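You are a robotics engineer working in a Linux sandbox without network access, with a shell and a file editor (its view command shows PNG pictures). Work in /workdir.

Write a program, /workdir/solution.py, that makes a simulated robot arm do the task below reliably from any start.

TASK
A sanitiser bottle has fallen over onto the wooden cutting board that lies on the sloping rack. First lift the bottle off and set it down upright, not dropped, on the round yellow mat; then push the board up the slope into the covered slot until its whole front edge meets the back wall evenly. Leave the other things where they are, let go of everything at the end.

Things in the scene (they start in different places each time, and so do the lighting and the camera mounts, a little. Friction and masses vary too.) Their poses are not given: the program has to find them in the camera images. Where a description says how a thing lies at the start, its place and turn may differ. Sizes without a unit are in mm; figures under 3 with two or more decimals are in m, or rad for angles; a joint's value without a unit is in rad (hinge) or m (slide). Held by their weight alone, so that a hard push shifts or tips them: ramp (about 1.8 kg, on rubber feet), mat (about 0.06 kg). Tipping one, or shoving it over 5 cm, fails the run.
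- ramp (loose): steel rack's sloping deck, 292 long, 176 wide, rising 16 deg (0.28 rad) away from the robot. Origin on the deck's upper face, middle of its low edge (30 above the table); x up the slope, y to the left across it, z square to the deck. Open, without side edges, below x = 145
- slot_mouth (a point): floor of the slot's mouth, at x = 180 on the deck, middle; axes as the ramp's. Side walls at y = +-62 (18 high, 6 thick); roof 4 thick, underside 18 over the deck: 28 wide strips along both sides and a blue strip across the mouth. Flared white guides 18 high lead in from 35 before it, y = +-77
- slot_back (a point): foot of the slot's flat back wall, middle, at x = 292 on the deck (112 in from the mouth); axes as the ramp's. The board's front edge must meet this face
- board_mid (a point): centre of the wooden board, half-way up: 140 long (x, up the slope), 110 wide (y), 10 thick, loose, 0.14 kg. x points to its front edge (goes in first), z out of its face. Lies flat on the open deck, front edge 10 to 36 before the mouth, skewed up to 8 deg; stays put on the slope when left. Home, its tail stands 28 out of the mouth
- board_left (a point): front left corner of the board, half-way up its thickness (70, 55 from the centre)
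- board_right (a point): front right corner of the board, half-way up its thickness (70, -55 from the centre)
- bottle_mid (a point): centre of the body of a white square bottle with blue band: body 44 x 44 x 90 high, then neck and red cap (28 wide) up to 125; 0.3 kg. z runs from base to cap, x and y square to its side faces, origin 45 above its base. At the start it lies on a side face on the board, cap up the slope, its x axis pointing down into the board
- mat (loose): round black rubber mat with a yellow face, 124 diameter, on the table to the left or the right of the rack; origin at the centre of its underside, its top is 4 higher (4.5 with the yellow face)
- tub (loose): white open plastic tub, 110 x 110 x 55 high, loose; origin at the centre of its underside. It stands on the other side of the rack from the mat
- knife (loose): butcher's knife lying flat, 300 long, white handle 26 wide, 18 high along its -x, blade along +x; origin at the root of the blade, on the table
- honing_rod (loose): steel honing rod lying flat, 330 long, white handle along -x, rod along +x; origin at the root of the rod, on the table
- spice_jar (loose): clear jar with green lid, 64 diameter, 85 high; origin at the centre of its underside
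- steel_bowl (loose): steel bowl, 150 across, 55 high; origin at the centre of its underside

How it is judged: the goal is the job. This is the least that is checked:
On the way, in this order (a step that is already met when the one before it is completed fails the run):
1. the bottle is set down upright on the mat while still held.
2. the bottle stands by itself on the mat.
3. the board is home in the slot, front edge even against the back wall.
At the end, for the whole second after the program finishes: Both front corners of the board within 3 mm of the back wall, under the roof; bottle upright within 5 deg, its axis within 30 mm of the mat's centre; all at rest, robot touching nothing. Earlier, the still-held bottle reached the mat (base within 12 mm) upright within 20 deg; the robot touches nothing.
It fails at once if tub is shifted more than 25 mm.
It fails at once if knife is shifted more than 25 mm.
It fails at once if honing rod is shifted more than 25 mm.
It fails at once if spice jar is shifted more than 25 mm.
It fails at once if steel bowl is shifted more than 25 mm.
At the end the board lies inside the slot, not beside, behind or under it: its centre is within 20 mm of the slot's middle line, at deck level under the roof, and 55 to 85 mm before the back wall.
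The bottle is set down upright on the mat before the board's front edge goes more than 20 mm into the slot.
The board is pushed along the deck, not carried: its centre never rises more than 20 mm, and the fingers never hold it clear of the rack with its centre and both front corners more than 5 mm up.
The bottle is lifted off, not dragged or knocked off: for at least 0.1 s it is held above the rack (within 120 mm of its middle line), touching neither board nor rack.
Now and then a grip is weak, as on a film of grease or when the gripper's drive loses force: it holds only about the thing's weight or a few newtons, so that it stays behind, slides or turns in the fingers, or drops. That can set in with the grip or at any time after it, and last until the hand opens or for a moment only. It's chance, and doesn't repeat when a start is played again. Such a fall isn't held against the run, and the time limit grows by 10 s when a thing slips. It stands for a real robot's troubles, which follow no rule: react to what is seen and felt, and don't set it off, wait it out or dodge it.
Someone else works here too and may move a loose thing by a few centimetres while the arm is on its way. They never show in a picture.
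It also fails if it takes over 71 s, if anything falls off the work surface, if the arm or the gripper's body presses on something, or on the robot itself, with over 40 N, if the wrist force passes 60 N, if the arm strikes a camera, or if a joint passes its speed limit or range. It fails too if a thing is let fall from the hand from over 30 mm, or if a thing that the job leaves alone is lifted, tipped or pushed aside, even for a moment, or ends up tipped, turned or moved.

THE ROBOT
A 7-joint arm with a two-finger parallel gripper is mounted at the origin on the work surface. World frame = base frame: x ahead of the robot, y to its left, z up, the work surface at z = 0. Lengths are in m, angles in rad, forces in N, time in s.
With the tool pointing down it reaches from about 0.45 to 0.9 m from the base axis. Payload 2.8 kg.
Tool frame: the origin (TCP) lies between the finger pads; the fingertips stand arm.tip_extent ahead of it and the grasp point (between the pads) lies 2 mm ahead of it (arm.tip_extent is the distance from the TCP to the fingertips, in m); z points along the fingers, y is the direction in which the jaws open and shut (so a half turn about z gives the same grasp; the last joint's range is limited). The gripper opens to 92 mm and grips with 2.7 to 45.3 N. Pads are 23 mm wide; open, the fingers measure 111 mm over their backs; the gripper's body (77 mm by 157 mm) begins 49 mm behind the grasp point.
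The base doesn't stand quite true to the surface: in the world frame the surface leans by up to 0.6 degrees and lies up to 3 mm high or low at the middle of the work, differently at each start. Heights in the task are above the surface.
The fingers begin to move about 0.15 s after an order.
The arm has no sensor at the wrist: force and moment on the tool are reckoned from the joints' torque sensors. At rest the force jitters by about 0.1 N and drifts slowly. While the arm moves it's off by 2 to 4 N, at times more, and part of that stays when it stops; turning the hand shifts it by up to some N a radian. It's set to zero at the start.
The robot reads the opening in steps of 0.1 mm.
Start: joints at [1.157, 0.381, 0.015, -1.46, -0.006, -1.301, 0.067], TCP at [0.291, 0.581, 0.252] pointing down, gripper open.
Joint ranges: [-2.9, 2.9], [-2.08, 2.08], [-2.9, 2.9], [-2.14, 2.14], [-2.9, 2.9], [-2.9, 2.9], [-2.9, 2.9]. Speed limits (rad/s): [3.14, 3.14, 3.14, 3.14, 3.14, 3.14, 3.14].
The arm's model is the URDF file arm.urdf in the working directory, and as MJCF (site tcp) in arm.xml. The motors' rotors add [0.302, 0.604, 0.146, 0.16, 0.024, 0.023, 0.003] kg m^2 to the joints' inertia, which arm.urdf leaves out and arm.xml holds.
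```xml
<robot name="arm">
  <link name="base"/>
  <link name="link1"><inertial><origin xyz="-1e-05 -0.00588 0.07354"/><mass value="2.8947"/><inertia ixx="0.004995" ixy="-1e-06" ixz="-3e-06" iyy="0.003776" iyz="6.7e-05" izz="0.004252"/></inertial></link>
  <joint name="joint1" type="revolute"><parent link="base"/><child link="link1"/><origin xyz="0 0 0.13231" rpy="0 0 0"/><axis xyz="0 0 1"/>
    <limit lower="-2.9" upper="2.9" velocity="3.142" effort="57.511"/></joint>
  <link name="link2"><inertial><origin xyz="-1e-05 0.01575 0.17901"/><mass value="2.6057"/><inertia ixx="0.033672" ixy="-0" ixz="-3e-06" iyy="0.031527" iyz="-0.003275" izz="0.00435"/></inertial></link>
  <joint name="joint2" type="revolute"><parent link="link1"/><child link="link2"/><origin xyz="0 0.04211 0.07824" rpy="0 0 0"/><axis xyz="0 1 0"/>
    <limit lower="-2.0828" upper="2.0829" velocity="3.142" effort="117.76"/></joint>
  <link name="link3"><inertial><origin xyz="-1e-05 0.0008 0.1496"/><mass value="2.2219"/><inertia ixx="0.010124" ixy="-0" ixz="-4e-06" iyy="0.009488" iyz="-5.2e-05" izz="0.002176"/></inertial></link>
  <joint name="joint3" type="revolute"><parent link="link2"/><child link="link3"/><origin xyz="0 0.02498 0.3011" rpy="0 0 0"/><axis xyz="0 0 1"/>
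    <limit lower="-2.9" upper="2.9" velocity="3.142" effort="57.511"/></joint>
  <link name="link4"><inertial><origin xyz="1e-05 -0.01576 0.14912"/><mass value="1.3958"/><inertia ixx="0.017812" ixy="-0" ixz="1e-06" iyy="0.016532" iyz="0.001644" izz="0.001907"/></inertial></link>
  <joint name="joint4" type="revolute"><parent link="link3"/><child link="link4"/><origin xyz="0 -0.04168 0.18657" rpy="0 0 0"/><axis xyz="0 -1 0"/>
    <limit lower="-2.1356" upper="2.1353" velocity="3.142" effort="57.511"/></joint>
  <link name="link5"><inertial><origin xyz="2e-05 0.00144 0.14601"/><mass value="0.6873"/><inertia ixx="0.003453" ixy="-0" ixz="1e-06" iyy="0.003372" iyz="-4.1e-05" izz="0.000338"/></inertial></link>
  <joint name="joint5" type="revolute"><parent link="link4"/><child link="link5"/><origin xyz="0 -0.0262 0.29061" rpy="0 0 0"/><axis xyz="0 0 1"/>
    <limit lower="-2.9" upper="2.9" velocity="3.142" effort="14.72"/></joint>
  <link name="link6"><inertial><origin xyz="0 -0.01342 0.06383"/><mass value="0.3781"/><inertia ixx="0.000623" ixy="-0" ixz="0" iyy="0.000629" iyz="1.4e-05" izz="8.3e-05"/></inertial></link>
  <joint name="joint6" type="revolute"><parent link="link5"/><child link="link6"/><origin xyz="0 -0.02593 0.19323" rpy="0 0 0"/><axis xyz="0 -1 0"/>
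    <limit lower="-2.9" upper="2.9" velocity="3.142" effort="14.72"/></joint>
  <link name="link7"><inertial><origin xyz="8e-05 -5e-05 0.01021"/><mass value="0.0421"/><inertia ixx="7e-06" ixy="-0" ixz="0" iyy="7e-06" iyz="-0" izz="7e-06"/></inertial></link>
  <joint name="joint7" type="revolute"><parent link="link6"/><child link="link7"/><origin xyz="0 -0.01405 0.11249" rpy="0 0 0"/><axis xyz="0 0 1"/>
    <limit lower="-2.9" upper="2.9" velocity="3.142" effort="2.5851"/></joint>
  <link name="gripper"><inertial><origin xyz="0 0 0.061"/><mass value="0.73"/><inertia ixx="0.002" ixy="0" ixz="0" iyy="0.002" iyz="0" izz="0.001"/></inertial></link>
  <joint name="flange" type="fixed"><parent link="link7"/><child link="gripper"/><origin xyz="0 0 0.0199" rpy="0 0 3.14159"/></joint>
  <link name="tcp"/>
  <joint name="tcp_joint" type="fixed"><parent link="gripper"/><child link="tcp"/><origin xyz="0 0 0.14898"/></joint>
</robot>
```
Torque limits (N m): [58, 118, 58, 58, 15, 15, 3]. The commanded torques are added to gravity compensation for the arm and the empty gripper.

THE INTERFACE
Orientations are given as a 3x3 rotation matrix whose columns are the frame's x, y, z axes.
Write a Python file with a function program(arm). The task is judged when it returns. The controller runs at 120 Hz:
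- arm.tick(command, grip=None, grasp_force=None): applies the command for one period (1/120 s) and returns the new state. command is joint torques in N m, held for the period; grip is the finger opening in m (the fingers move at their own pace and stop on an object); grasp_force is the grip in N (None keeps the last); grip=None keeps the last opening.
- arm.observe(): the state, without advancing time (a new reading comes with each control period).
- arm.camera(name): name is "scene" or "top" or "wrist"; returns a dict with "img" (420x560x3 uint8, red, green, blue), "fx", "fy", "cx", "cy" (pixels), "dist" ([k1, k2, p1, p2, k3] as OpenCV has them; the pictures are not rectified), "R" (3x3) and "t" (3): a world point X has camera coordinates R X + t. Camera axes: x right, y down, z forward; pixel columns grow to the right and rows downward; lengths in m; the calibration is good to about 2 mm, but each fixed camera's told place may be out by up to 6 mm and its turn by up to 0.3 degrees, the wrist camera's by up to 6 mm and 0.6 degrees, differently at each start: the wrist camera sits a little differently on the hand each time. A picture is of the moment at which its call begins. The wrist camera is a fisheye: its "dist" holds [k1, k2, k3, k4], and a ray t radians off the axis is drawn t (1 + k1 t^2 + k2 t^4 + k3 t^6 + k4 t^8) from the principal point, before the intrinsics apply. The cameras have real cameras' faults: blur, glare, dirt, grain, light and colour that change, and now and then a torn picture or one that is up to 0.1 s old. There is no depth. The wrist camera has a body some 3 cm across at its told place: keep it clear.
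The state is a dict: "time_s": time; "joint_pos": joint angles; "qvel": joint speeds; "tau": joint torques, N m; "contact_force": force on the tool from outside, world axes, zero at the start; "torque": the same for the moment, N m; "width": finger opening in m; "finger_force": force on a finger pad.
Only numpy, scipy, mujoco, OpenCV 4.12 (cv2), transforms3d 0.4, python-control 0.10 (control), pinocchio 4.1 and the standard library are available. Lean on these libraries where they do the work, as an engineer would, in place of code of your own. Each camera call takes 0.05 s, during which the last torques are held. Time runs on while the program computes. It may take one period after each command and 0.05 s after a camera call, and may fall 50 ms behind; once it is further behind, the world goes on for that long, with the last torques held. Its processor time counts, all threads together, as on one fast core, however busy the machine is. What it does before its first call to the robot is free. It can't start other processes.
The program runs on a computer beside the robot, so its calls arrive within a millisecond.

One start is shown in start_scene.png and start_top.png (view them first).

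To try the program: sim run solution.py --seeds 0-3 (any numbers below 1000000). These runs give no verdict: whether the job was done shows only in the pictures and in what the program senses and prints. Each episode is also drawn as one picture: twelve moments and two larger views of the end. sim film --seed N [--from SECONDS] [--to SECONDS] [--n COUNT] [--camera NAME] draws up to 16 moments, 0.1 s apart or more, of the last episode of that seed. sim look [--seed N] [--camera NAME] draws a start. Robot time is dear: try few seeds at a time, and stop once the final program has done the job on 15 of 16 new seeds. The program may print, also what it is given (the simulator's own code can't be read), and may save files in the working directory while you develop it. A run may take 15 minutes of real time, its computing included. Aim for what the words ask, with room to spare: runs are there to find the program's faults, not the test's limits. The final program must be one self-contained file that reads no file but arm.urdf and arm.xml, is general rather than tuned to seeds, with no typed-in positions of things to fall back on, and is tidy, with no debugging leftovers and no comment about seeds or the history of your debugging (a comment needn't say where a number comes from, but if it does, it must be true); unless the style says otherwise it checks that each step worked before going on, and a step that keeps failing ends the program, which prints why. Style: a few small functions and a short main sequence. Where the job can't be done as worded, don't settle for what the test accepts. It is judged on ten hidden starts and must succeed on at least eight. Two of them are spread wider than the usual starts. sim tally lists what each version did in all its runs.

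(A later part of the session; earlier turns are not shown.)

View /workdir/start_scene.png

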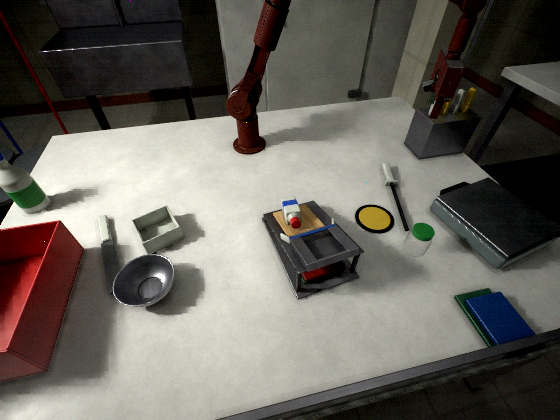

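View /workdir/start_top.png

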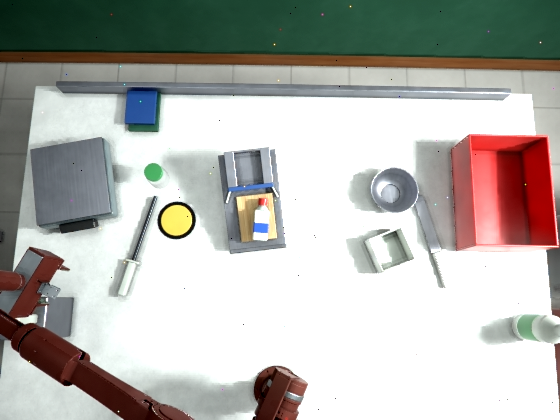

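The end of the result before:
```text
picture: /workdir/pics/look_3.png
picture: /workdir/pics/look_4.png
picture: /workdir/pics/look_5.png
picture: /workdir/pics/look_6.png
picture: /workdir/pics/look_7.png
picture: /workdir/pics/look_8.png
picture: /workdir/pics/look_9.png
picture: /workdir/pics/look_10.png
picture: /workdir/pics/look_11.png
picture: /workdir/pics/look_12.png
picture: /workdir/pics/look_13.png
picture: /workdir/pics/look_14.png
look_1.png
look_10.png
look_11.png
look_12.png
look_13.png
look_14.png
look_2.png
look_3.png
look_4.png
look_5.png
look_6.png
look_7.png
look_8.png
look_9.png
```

```bash
cd /workdir; cat > dev/m1.py <<'E'
import cv2,numpy as np,pickle,mujoco
ims=[cv2.resize(cv2.imread(f'pics/look_{i}.png')[90:330,100:460],None,fx=1.5,fy=1.5,interpolation=cv2.INTER_CUBIC) for i in range(3,15)]
cv2.imwrite('pics/m.png',np.vstack([np.hstack(ims[i:i+3]) for i in range(0,12,3)]))
m=mujoco.MjModel.from_xml_path('arm.xml');d=mujoco.MjData(m)
w=[]
for i in (0,1):
    D=pickle.load(open(f'data/start_{i}.pkl','rb'))
    d.qpos[:]=D['s']['joint_pos'];mujoco.mj_forward(m,d)
    R=d.site_xmat[0].reshape(3,3);p=d.site_xpos[0];c=D['wrist']
    print(p,R.round(3));print(R.T@(-np.array(c['R']).T@c['t']-p),(R.T@np.array(c['R']).T).round(4))
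    w.append(np.hstack([D['wrist']['img'],D['more'][1]['img'],D['more'][3]['img']]))
cv2.imwrite('pics/w.png',np.vstack(w)[...,::-1])
E
python dev/m1.py
```

View /workdir/pics/m.png

View /workdir/pics/w.png

```text
[0.28847809 0.58229214 0.24927066] [[ 0.446  0.895 -0.004]
 [ 0.895 -0.446 -0.001]
 [-0.003 -0.003 -1.   ]]
[ 0.08374916  0.01590891 -0.12966662] [[ 5.000e-04 -9.498e-01 -3.129e-01]
 [ 1.000e+00  4.000e-04  4.000e-04]
 [-2.000e-04 -3.129e-01  9.498e-01]]
[0.28918601 0.58192106 0.24925595] [[ 0.448  0.894 -0.004]
 [ 0.894 -0.448 -0.001]
 [-0.003 -0.003 -1.   ]]
[ 0.0837648   0.01564326 -0.12964797] [[ 9.000e-04 -9.498e-01 -3.128e-01]
 [ 1.000e+00  8.000e-04  5.000e-04]
 [-3.000e-04 -3.128e-01  9.498e-01]]
```

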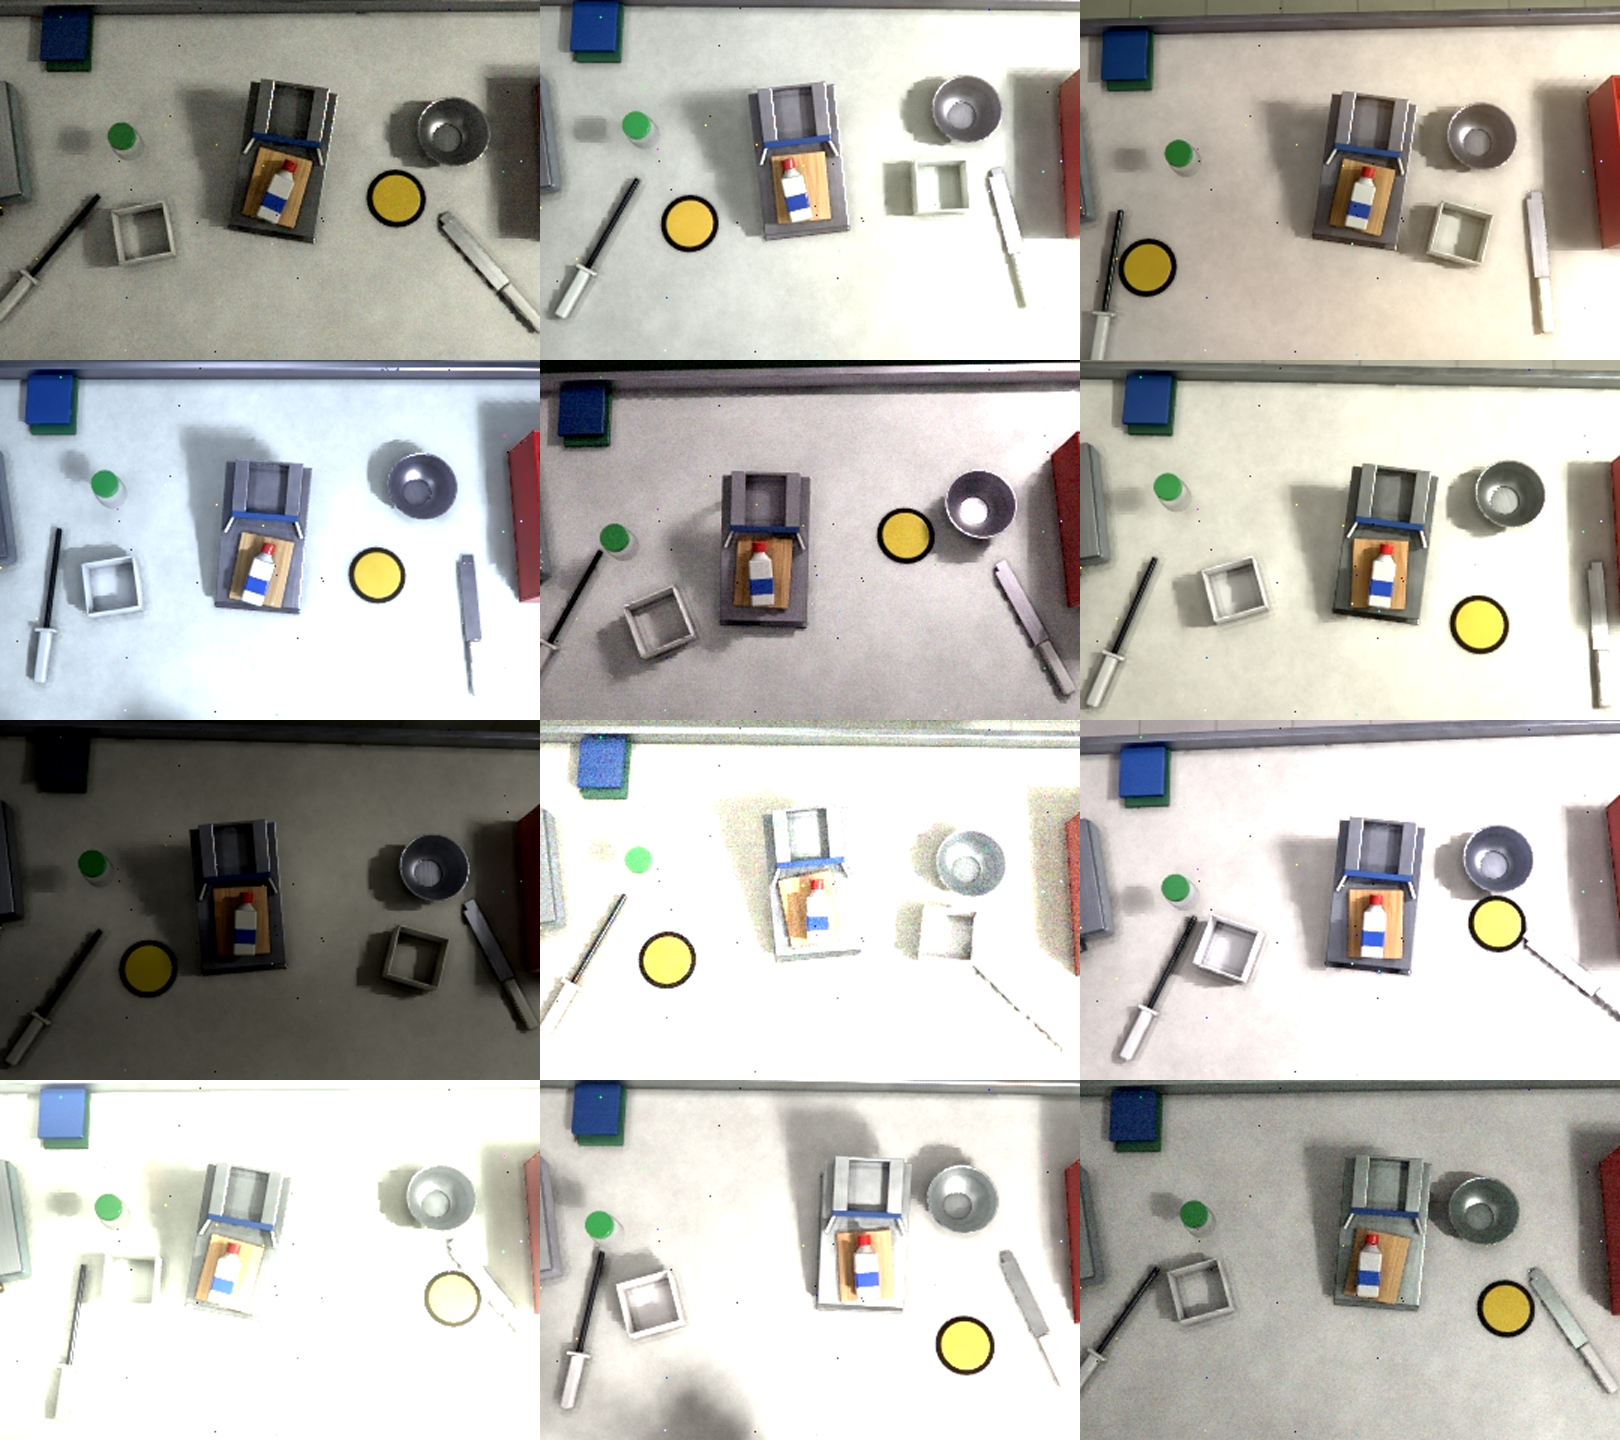

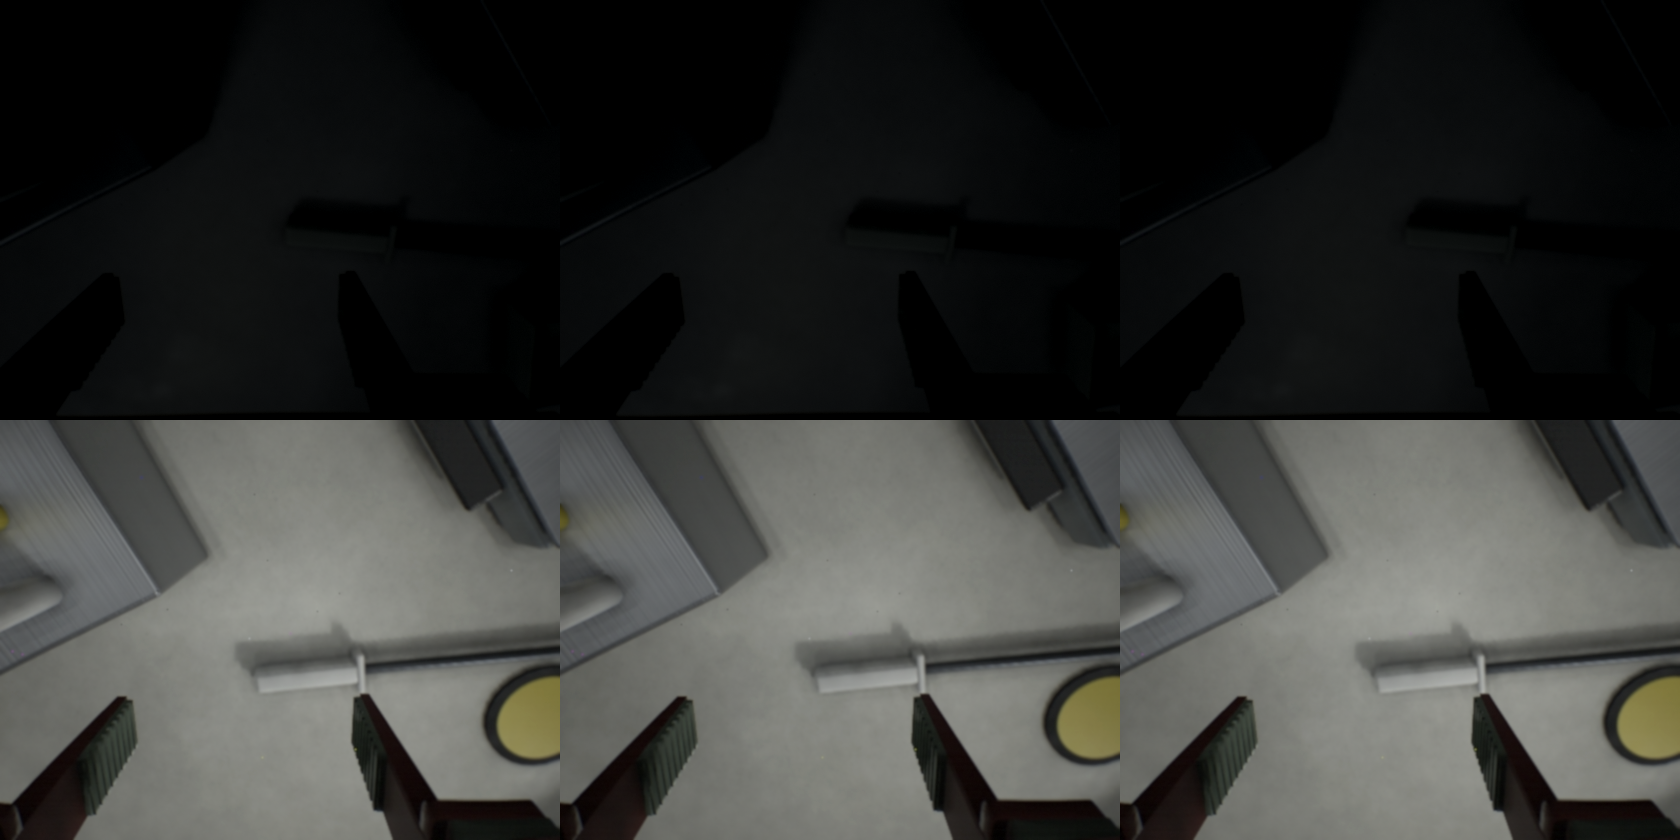

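```bash
cd /workdir; cat > dev/survey.py <<'E'
import numpy as np, pickle, os, time, mujoco, cv2
from scipy.spatial.transform import Rotation as Rot
m=mujoco.MjModel.from_xml_path('arm.xml'); d=mujoco.MjData(m)
def fk(q):
    d.qpos[:]=q; mujoco.mj_kinematics(m,d); mujoco.mj_comPos(m,d)
    J=np.zeros((6,7)); mujoco.mj_jacSite(m,d,J[:3],J[3:],0)
    return d.site_xpos[0].copy(), d.site_xmat[0].reshape(3,3).copy(), J
def ik(p,R,q):
    q=q.copy()
    for i in range(100):
        pp,RR,J=fk(q); e=np.r_[p-pp,Rot.from_matrix(R@RR.T).as_rotvec()]
        if np.abs(e).max()<1e-5: break
        J[:,2]=0
        dq=J.T@np.linalg.solve(J@J.T+1e-4*np.eye(6),e); q+=dq*min(1,.3/np.abs(dq).max())
    return q
def program(arm):
    S={'s':arm.observe(),'I':np.zeros(7)}; log=[]; views=[]
    def tick(q,v,a,grip=None):
        s=S['s']; d.qpos[:]=s['joint_pos']; d.qvel[:]=v; mujoco.mj_forward(m,d)
        M=np.zeros((7,7)); mujoco.mj_fullM(m,d,M)
        b=d.qfrc_bias.copy(); d.qvel[:]=0; mujoco.mj_forward(m,d); b-=d.qfrc_bias
        e=q-s['joint_pos']; S['I']+=e/120
        u=M@(a+500*e+35*(v-s['qvel'])+1500*S['I'])+b
        S['s']=s2=arm.tick(u,grip)
        log.append(np.r_[s2['time_s'],q,v,a,s2['joint_pos'],s2['qvel'],u,s2['tau'],s2['contact_force'],s2['width']])
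    def go(q0,q1,T,hold=.4,grip=None):
        for t in np.arange(0,T+hold,1/120):
            x=min(t/T,1); D=q1-q0
            tick(q0+D*(10*x**3-15*x**4+6*x**5),D*30*(x*x-2*x**3+x**4)/T,D*(60*x-180*x*x+120*x**3)/T/T,grip)
    def snap(names):
        for n in names:
            s=arm.observe(); c=arm.camera(n); c['name']=n; c['q']=s['joint_pos']; c['w']=s['width']; views.append(c); S['s']=arm.observe()
            for i in range(4): tick(q,0*q,0*q)
    q=S['s']['joint_pos'].copy()
    snap(['top','scene','wrist'])
    D=np.diag([1.,-1,-1])
    for p,r,T in [([.56,0,.27],[0,0,0],1.6),([.60,.07,.25],[0,0,1.2],1.2),([.63,0,.24],[0,.33,0],1.2)]:
        q1=ik(np.array(p),Rot.from_rotvec(r).as_matrix()@D,q); go(q,q1,T); q=q1
        snap(['wrist','top','scene'])
    q1=q+[.03,0,0,0,0,0,0];go(q,q1,1.5,grip=0.)
    q=q1;snap(['wrist'])
    pickle.dump(dict(log=np.array(log),views=views),open('/workdir/data/sv_%.4f.pkl'%(views[0]['t'][2]),'wb'))
    print(views[0]['t'][2])
E
python - <<'E'
import mujoco;print(mujoco.mj_fullM.__doc__)
E
```

```text
mj_fullM(m: mujoco._structs.MjModel, d: mujoco._structs.MjData, dst: typing.Annotated[numpy.typing.NDArray[numpy.float64], "[m, n]", "flags.writeable", "flags.c_contiguous"]) -> None

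Convert sparse inertia matrix into full (i.e. dense) matrix.
```

```bash
cd /workdir; time sim run dev/survey.py --seeds 1; sim run dev/survey.py --seeds 8-9; ls data pics
```

```text
seed 1: ran (9.48 s)
  peaks (forces smoothed over 0.04 s; joint_speed as a share of its limit): {'wrist_N': 1.69, 'joint_speed': 0.59}
  printed:
    1.2157242388348342
seed 1 drawn, picture: /workdir/pics/film_3_1.png
1 run
seed 8: ran (9.48 s)
  peaks (forces smoothed over 0.04 s; joint_speed as a share of its limit): {'wrist_N': 1.59, 'joint_speed': 0.59}
  printed:
    1.2505859000836177
seed 9: ran (9.48 s)
  peaks (forces smoothed over 0.04 s; joint_speed as a share of its limit): {'wrist_N': 1.69, 'joint_speed': 0.59}
  printed:
    1.2285788676398681
seed 8 drawn, picture: /workdir/pics/film_5_8.png
seed 9 drawn, picture: /workdir/pics/film_5_9.png
2 run
data:
start_0.pkl
start_1.pkl
sv_1.2157.pkl
sv_1.2286.pkl
sv_1.2506.pkl

pics:
film_3_1.png
film_5_8.png
film_5_9.png
look_1.png
look_10.png
look_11.png
look_12.png
look_13.png
look_14.png
look_2.png
look_3.png
look_4.png
look_5.png
look_6.png
look_7.png
look_8.png
look_9.png
m.png
w.png

real	0m24.366s
user	0m0.048s
sys	0m0.009s
```

```bash
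cd /workdir; cat > dev/m2.py <<'E'
import cv2,numpy as np,pickle,glob
import matplotlib; matplotlib.use('Agg'); import matplotlib.pyplot as plt
rows=[]
for f in sorted(glob.glob('data/sv_*')):
    D=pickle.load(open(f,'rb')); w=[v['img'] for v in D['views'] if v['name']=='wrist'][1:4]
    print(f,[np.median(v['img'].reshape(-1,3),0).tolist() for v in D['views']])
    rows.append(np.hstack([np.clip(i*(150/np.median(i)),0,255).astype('u1') for i in w]))
cv2.imwrite('pics/w.png',np.vstack(rows)[...,::-1])
L=D['log'];t=L[:,0];g=lambda k:L[:,1+7*k:8+7*k]
fig,a=plt.subplots(5,1,figsize=(15,14))
a[0].plot(t,g(0)-g(3));a[0].legend(range(1,8));a[1].plot(t,g(4));a[2].plot(t,g(5));a[3].plot(t,L[:,50:53]);a[4].plot(t,L[:,53])
plt.tight_layout();plt.savefig('pics/p.png')
E
python dev/m2.py
```

View /workdir/pics/w.png

View /workdir/pics/p.png

View /workdir/pics/film_3_1.png

```text
data/sv_1.2157.pkl [[111.0, 111.0, 111.0], [68.0, 66.0, 60.0], [5.0, 6.0, 7.0], [4.0, 6.0, 6.0], [119.0, 118.0, 118.0], [71.0, 69.0, 63.0], [4.0, 6.0, 7.0], [115.0, 113.0, 113.0], [71.0, 69.0, 63.0], [5.0, 6.0, 6.0], [122.0, 116.0, 115.0], [73.0, 72.0, 66.0], [4.0, 6.0, 6.0]]
data/sv_1.2286.pkl [[255.0, 254.0, 232.0], [119.0, 103.0, 84.0], [120.0, 118.0, 114.0], [107.0, 107.0, 104.0], [255.0, 255.0, 235.0], [119.0, 103.0, 85.0], [132.0, 133.0, 129.0], [255.0, 254.0, 232.0], [116.0, 100.0, 81.0], [109.0, 107.0, 105.0], [255.0, 251.0, 229.0], [125.0, 108.0, 88.0], [105.0, 105.0, 102.0]]
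data/sv_1.2506.pkl [[42.0, 39.0, 33.0], [137.0, 131.0, 118.0], [78.0, 79.0, 76.0], [88.0, 84.0, 79.0], [46.0, 45.0, 38.0], [136.0, 128.0, 118.0], [110.0, 106.0, 102.0], [43.0, 42.0, 35.0], [136.0, 127.0, 118.0], [84.0, 83.0, 77.0], [52.0, 50.0, 43.0], [140.0, 131.0, 122.0], [97.0, 95.0, 88.0]]
```

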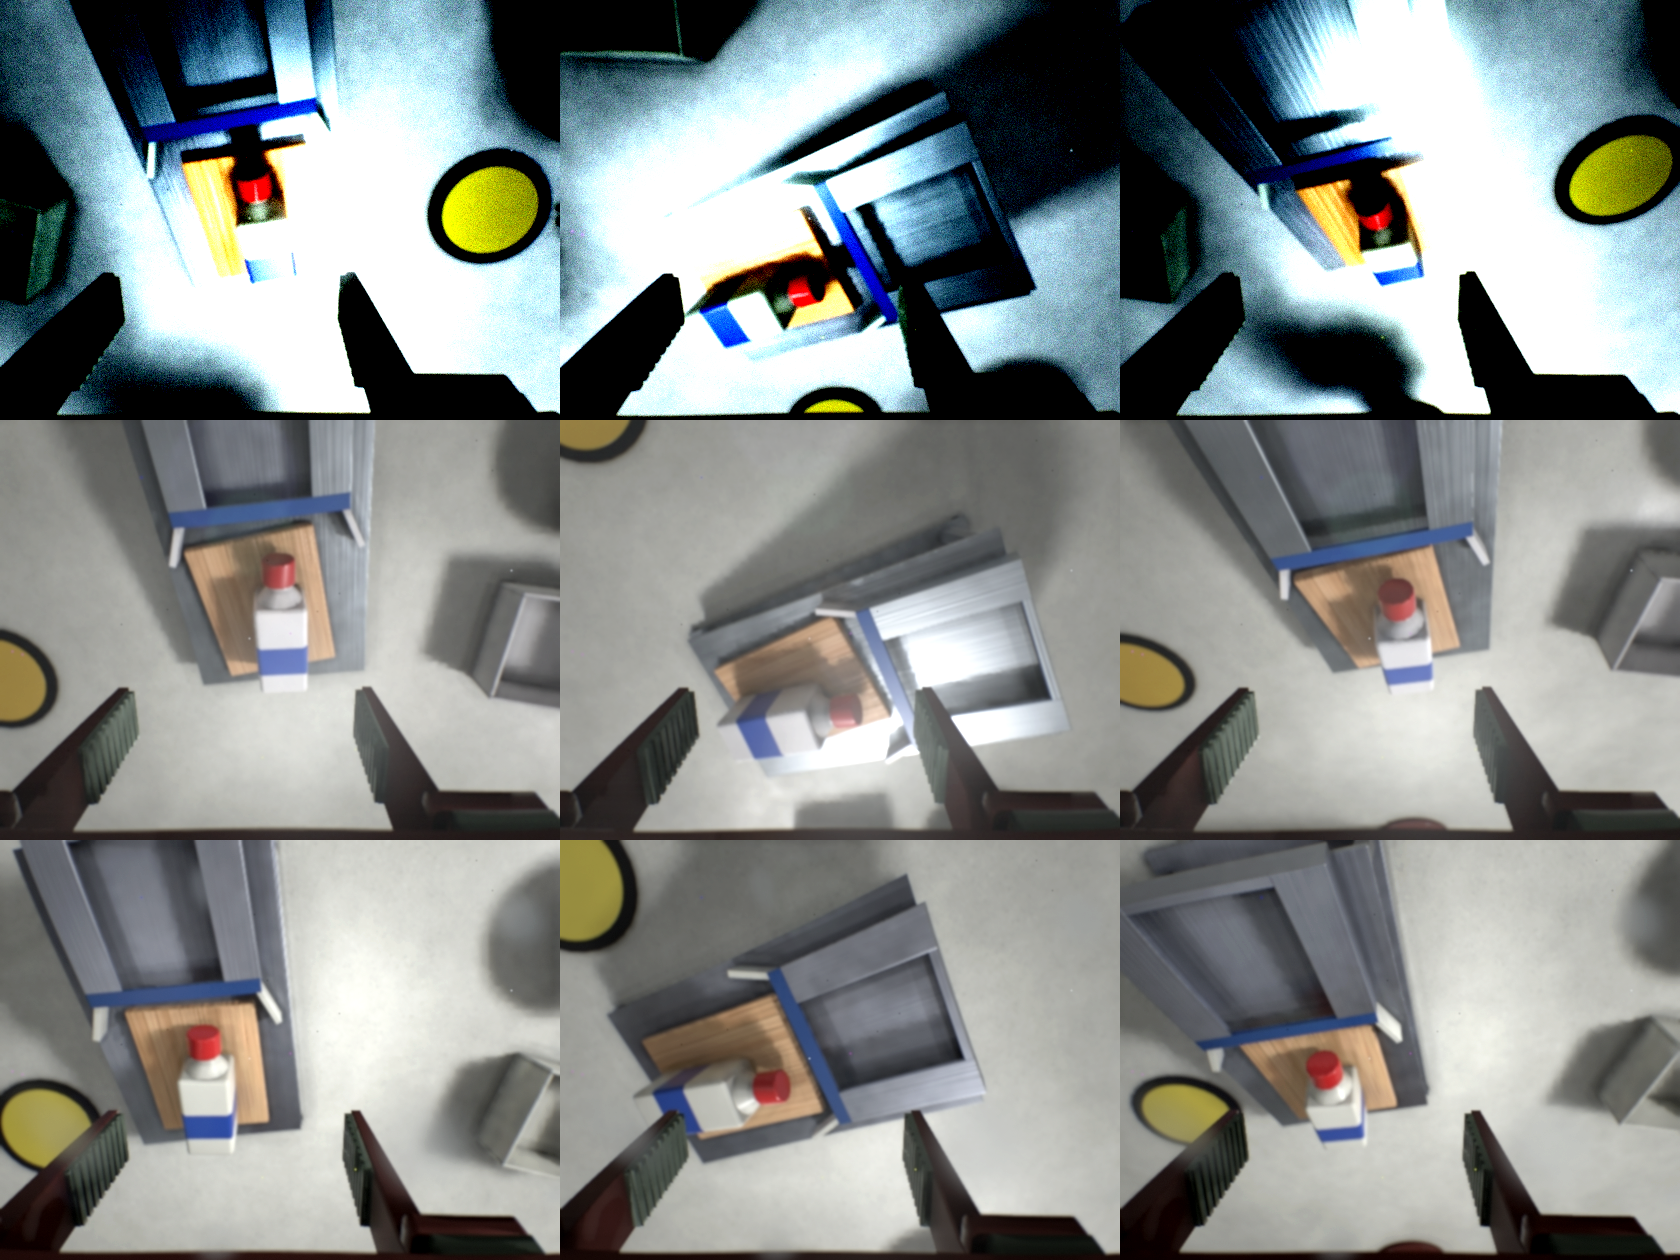

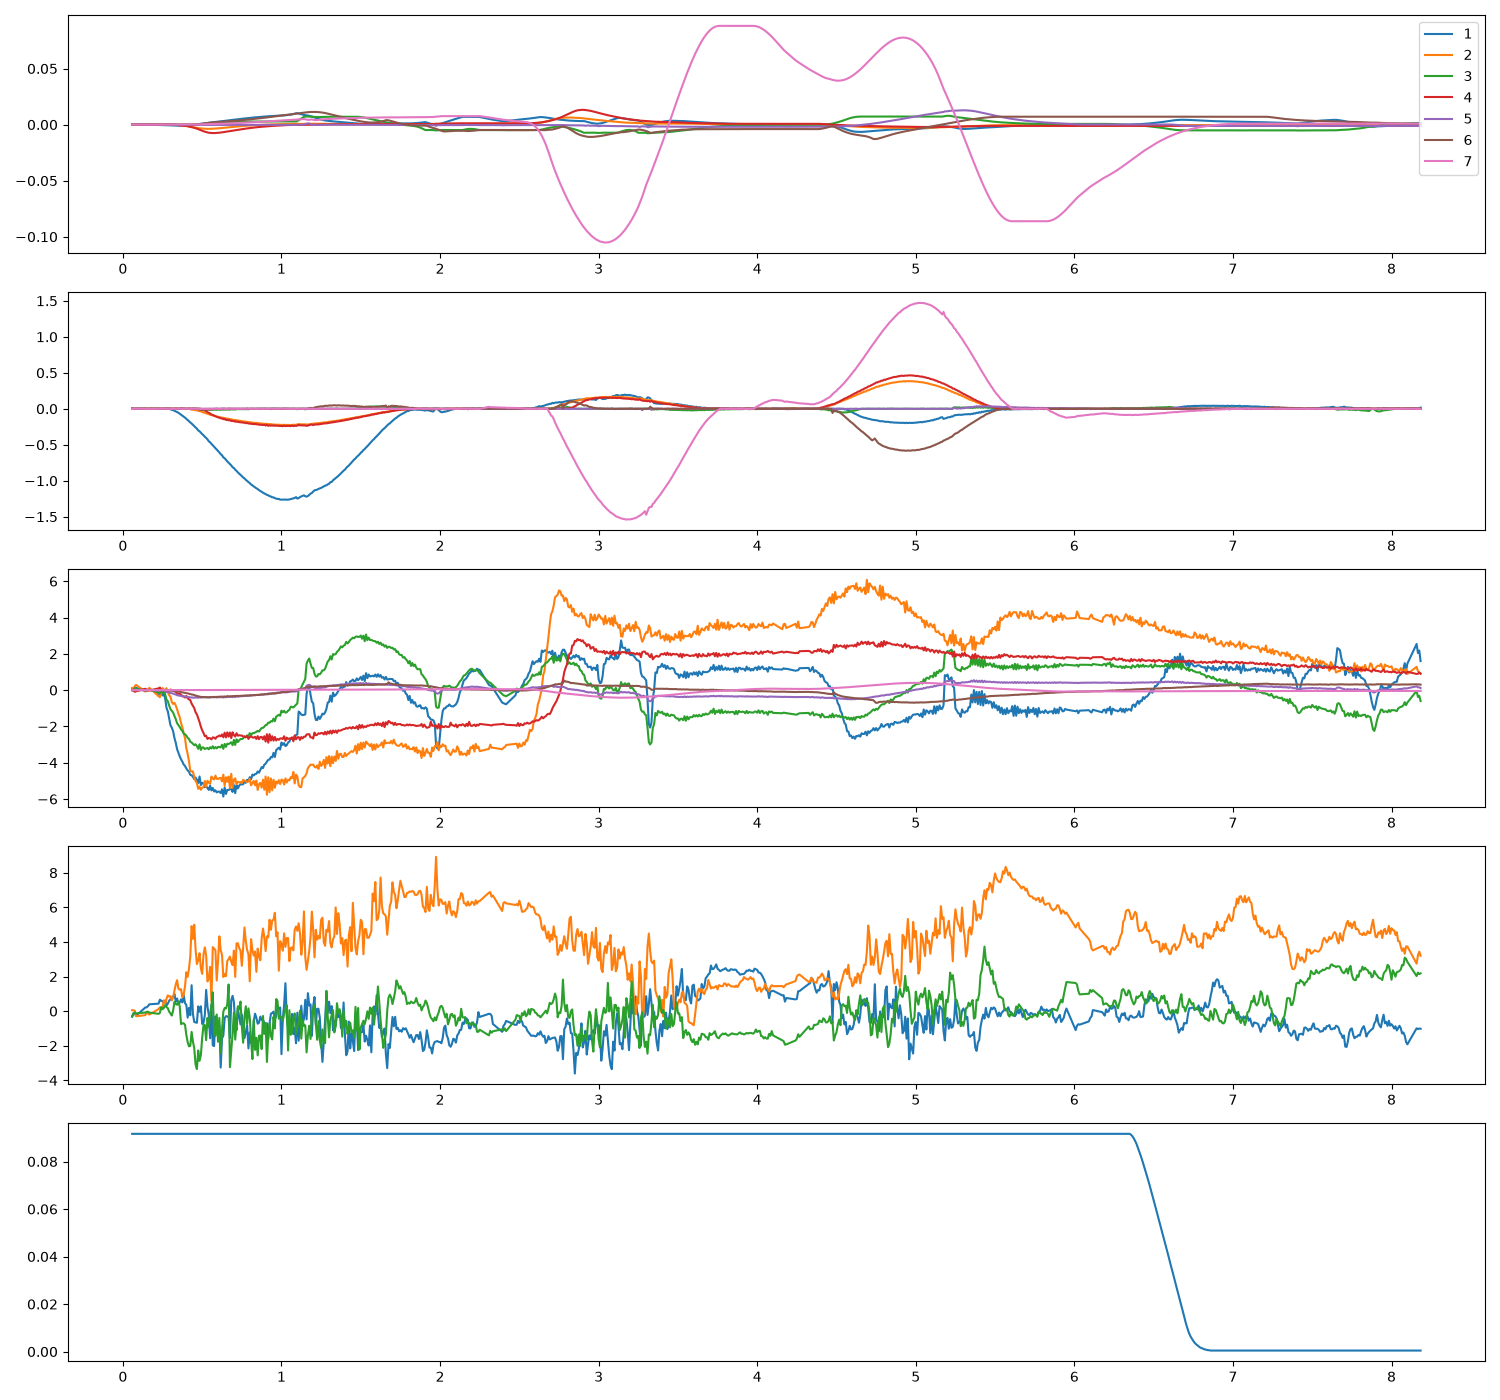

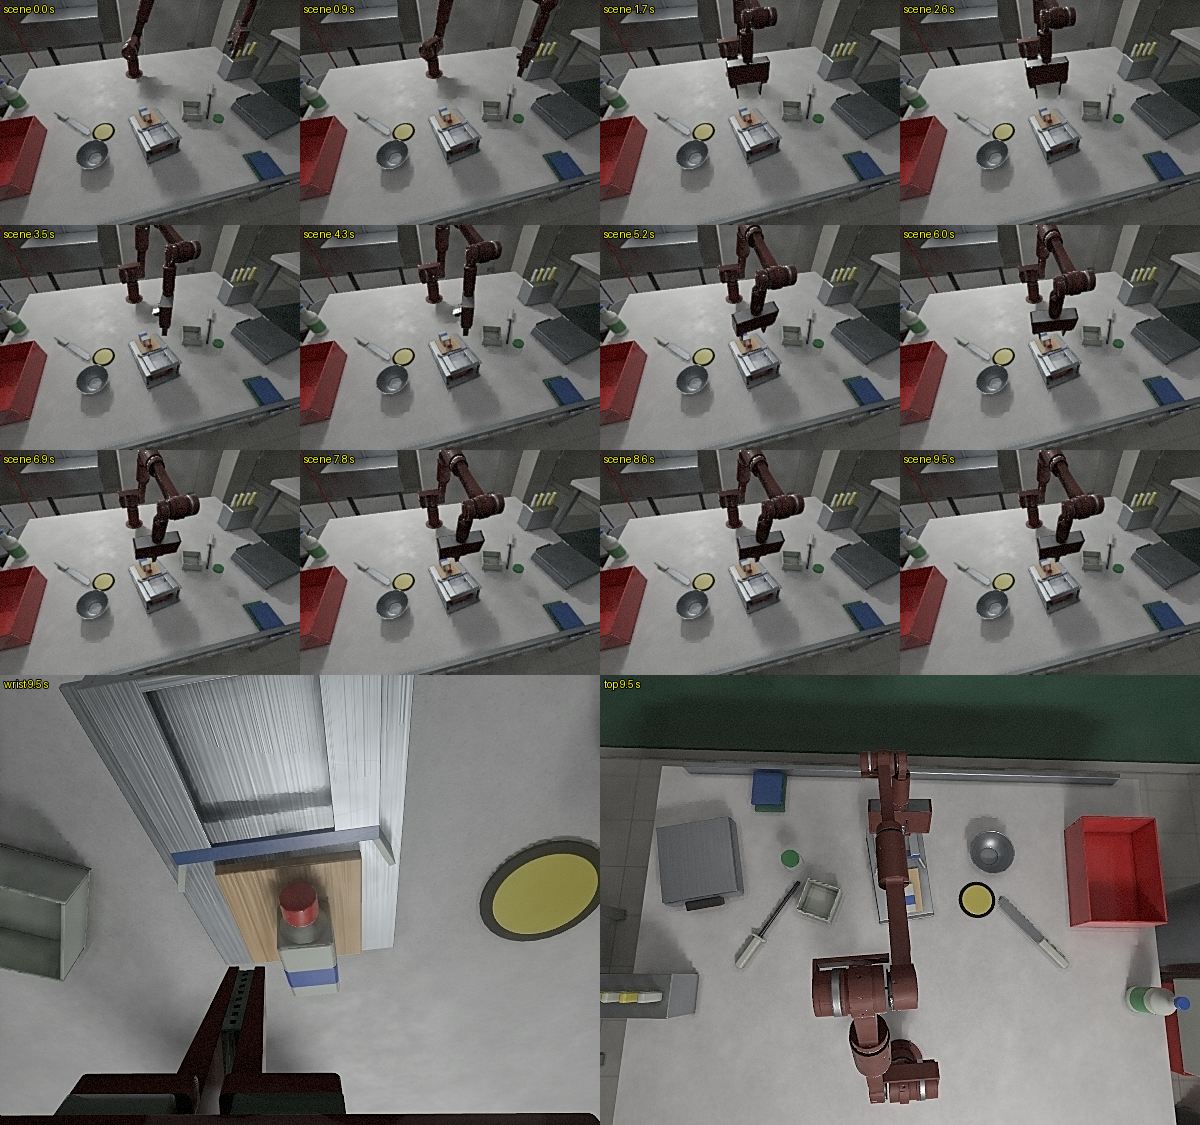

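```bash
cd /workdir; cat > dev/fr.py <<'E'
import numpy as np,pickle,glob,mujoco
from scipy.signal import savgol_filter as sg
import matplotlib; matplotlib.use('Agg'); import matplotlib.pyplot as plt
m=mujoco.MjModel.from_xml_path('arm.xml');d=mujoco.MjData(m)
fig,ax=plt.subplots(2,4,figsize=(18,9));ax=ax.ravel()
for f in sorted(glob.glob('data/sv_*')):
    L=pickle.load(open(f,'rb'))['log'];g=lambda k:L[:,1+7*k:8+7*k]
    q,v,u=g(3),g(4),g(5);a=sg(v,15,2,deriv=1,axis=0)*120;r=[]
    for i in range(len(q)):
        d.qpos[:]=q[i];d.qvel[:]=0;d.qacc[:]=0;mujoco.mj_inverse(m,d);G=d.qfrc_inverse.copy()
        d.qvel[:]=v[i];d.qacc[:]=a[i];mujoco.mj_inverse(m,d);r.append(u[i]-d.qfrc_inverse+G)
    r=np.array(r)
    for j in range(7): ax[j].plot(v[:,j],r[:,j],'.',ms=2)
    dq=np.gradient(q[:,0])*120
    print([np.std((dq[20:200]-v[20+k:200+k,0])).round(4) for k in range(-2,4)], v[:,1][600:620].std())
d.qpos[:]=q[-1];mujoco.mj_forward(m,d);M=np.zeros((7,7));mujoco.mj_fullM(m,d,M);print(M.round(3))
plt.tight_layout();plt.savefig('pics/p.png')
E
python dev/fr.py
cat > dev/rect.py <<'E'
import cv2,numpy as np,pickle,glob
rows=[]
for f in sorted(glob.glob('data/sv_*')):
    V=pickle.load(open(f,'rb'))['views'];r=[]
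    for v in (V[0],V[1],V[5],V[8]):
        X=np.array(v['R'])@[.58,0,.05]+v['t'];u=int(X[0]/X[2]*v['fx']+v['cx']);w=int(X[1]/X[2]*v['fy']+v['cy'])
        r.append(cv2.resize(v['img'][w-60:w+60,u-60:u+60],None,fx=3.5,fy=3.5,interpolation=cv2.INTER_CUBIC))
    rows.append(np.hstack(r))
cv2.imwrite('pics/w.png',np.vstack(rows)[...,::-1])
E
python dev/rect.py
```

View /workdir/pics/p.png

View /workdir/pics/w.png

```text
[np.float64(0.0355), np.float64(0.0225), np.float64(0.0141), np.float64(0.0186), np.float64(0.031), np.float64(0.0451)] 0.009949109084604252
[np.float64(0.0356), np.float64(0.0225), np.float64(0.014), np.float64(0.0185), np.float64(0.0307), np.float64(0.0448)] 0.010522761205217479
[np.float64(0.0356), np.float64(0.0226), np.float64(0.0142), np.float64(0.0185), np.float64(0.0308), np.float64(0.0449)] 0.009724972042405477
[[ 1.558e+00 -8.700e-02  6.830e-01  7.000e-03  1.120e-01  7.000e-03
  -1.000e-03]
 [-8.700e-02  2.554e+00  1.190e-01 -5.380e-01  2.500e-02  5.500e-02
   0.000e+00]
 [ 6.830e-01  1.190e-01  6.210e-01 -9.000e-03  8.700e-02  1.800e-02
  -1.000e-03]
 [ 7.000e-03 -5.380e-01 -9.000e-03  6.310e-01 -2.000e-02  2.600e-02
  -0.000e+00]
 [ 1.120e-01  2.500e-02  8.700e-02 -2.000e-02  5.800e-02  1.000e-03
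  -0.000e+00]
 [ 7.000e-03  5.500e-02  1.800e-02  2.600e-02  1.000e-03  5.600e-02
  -0.000e+00]
 [-1.000e-03  0.000e+00 -1.000e-03 -0.000e+00 -0.000e+00 -0.000e+00
   4.000e-03]]
```

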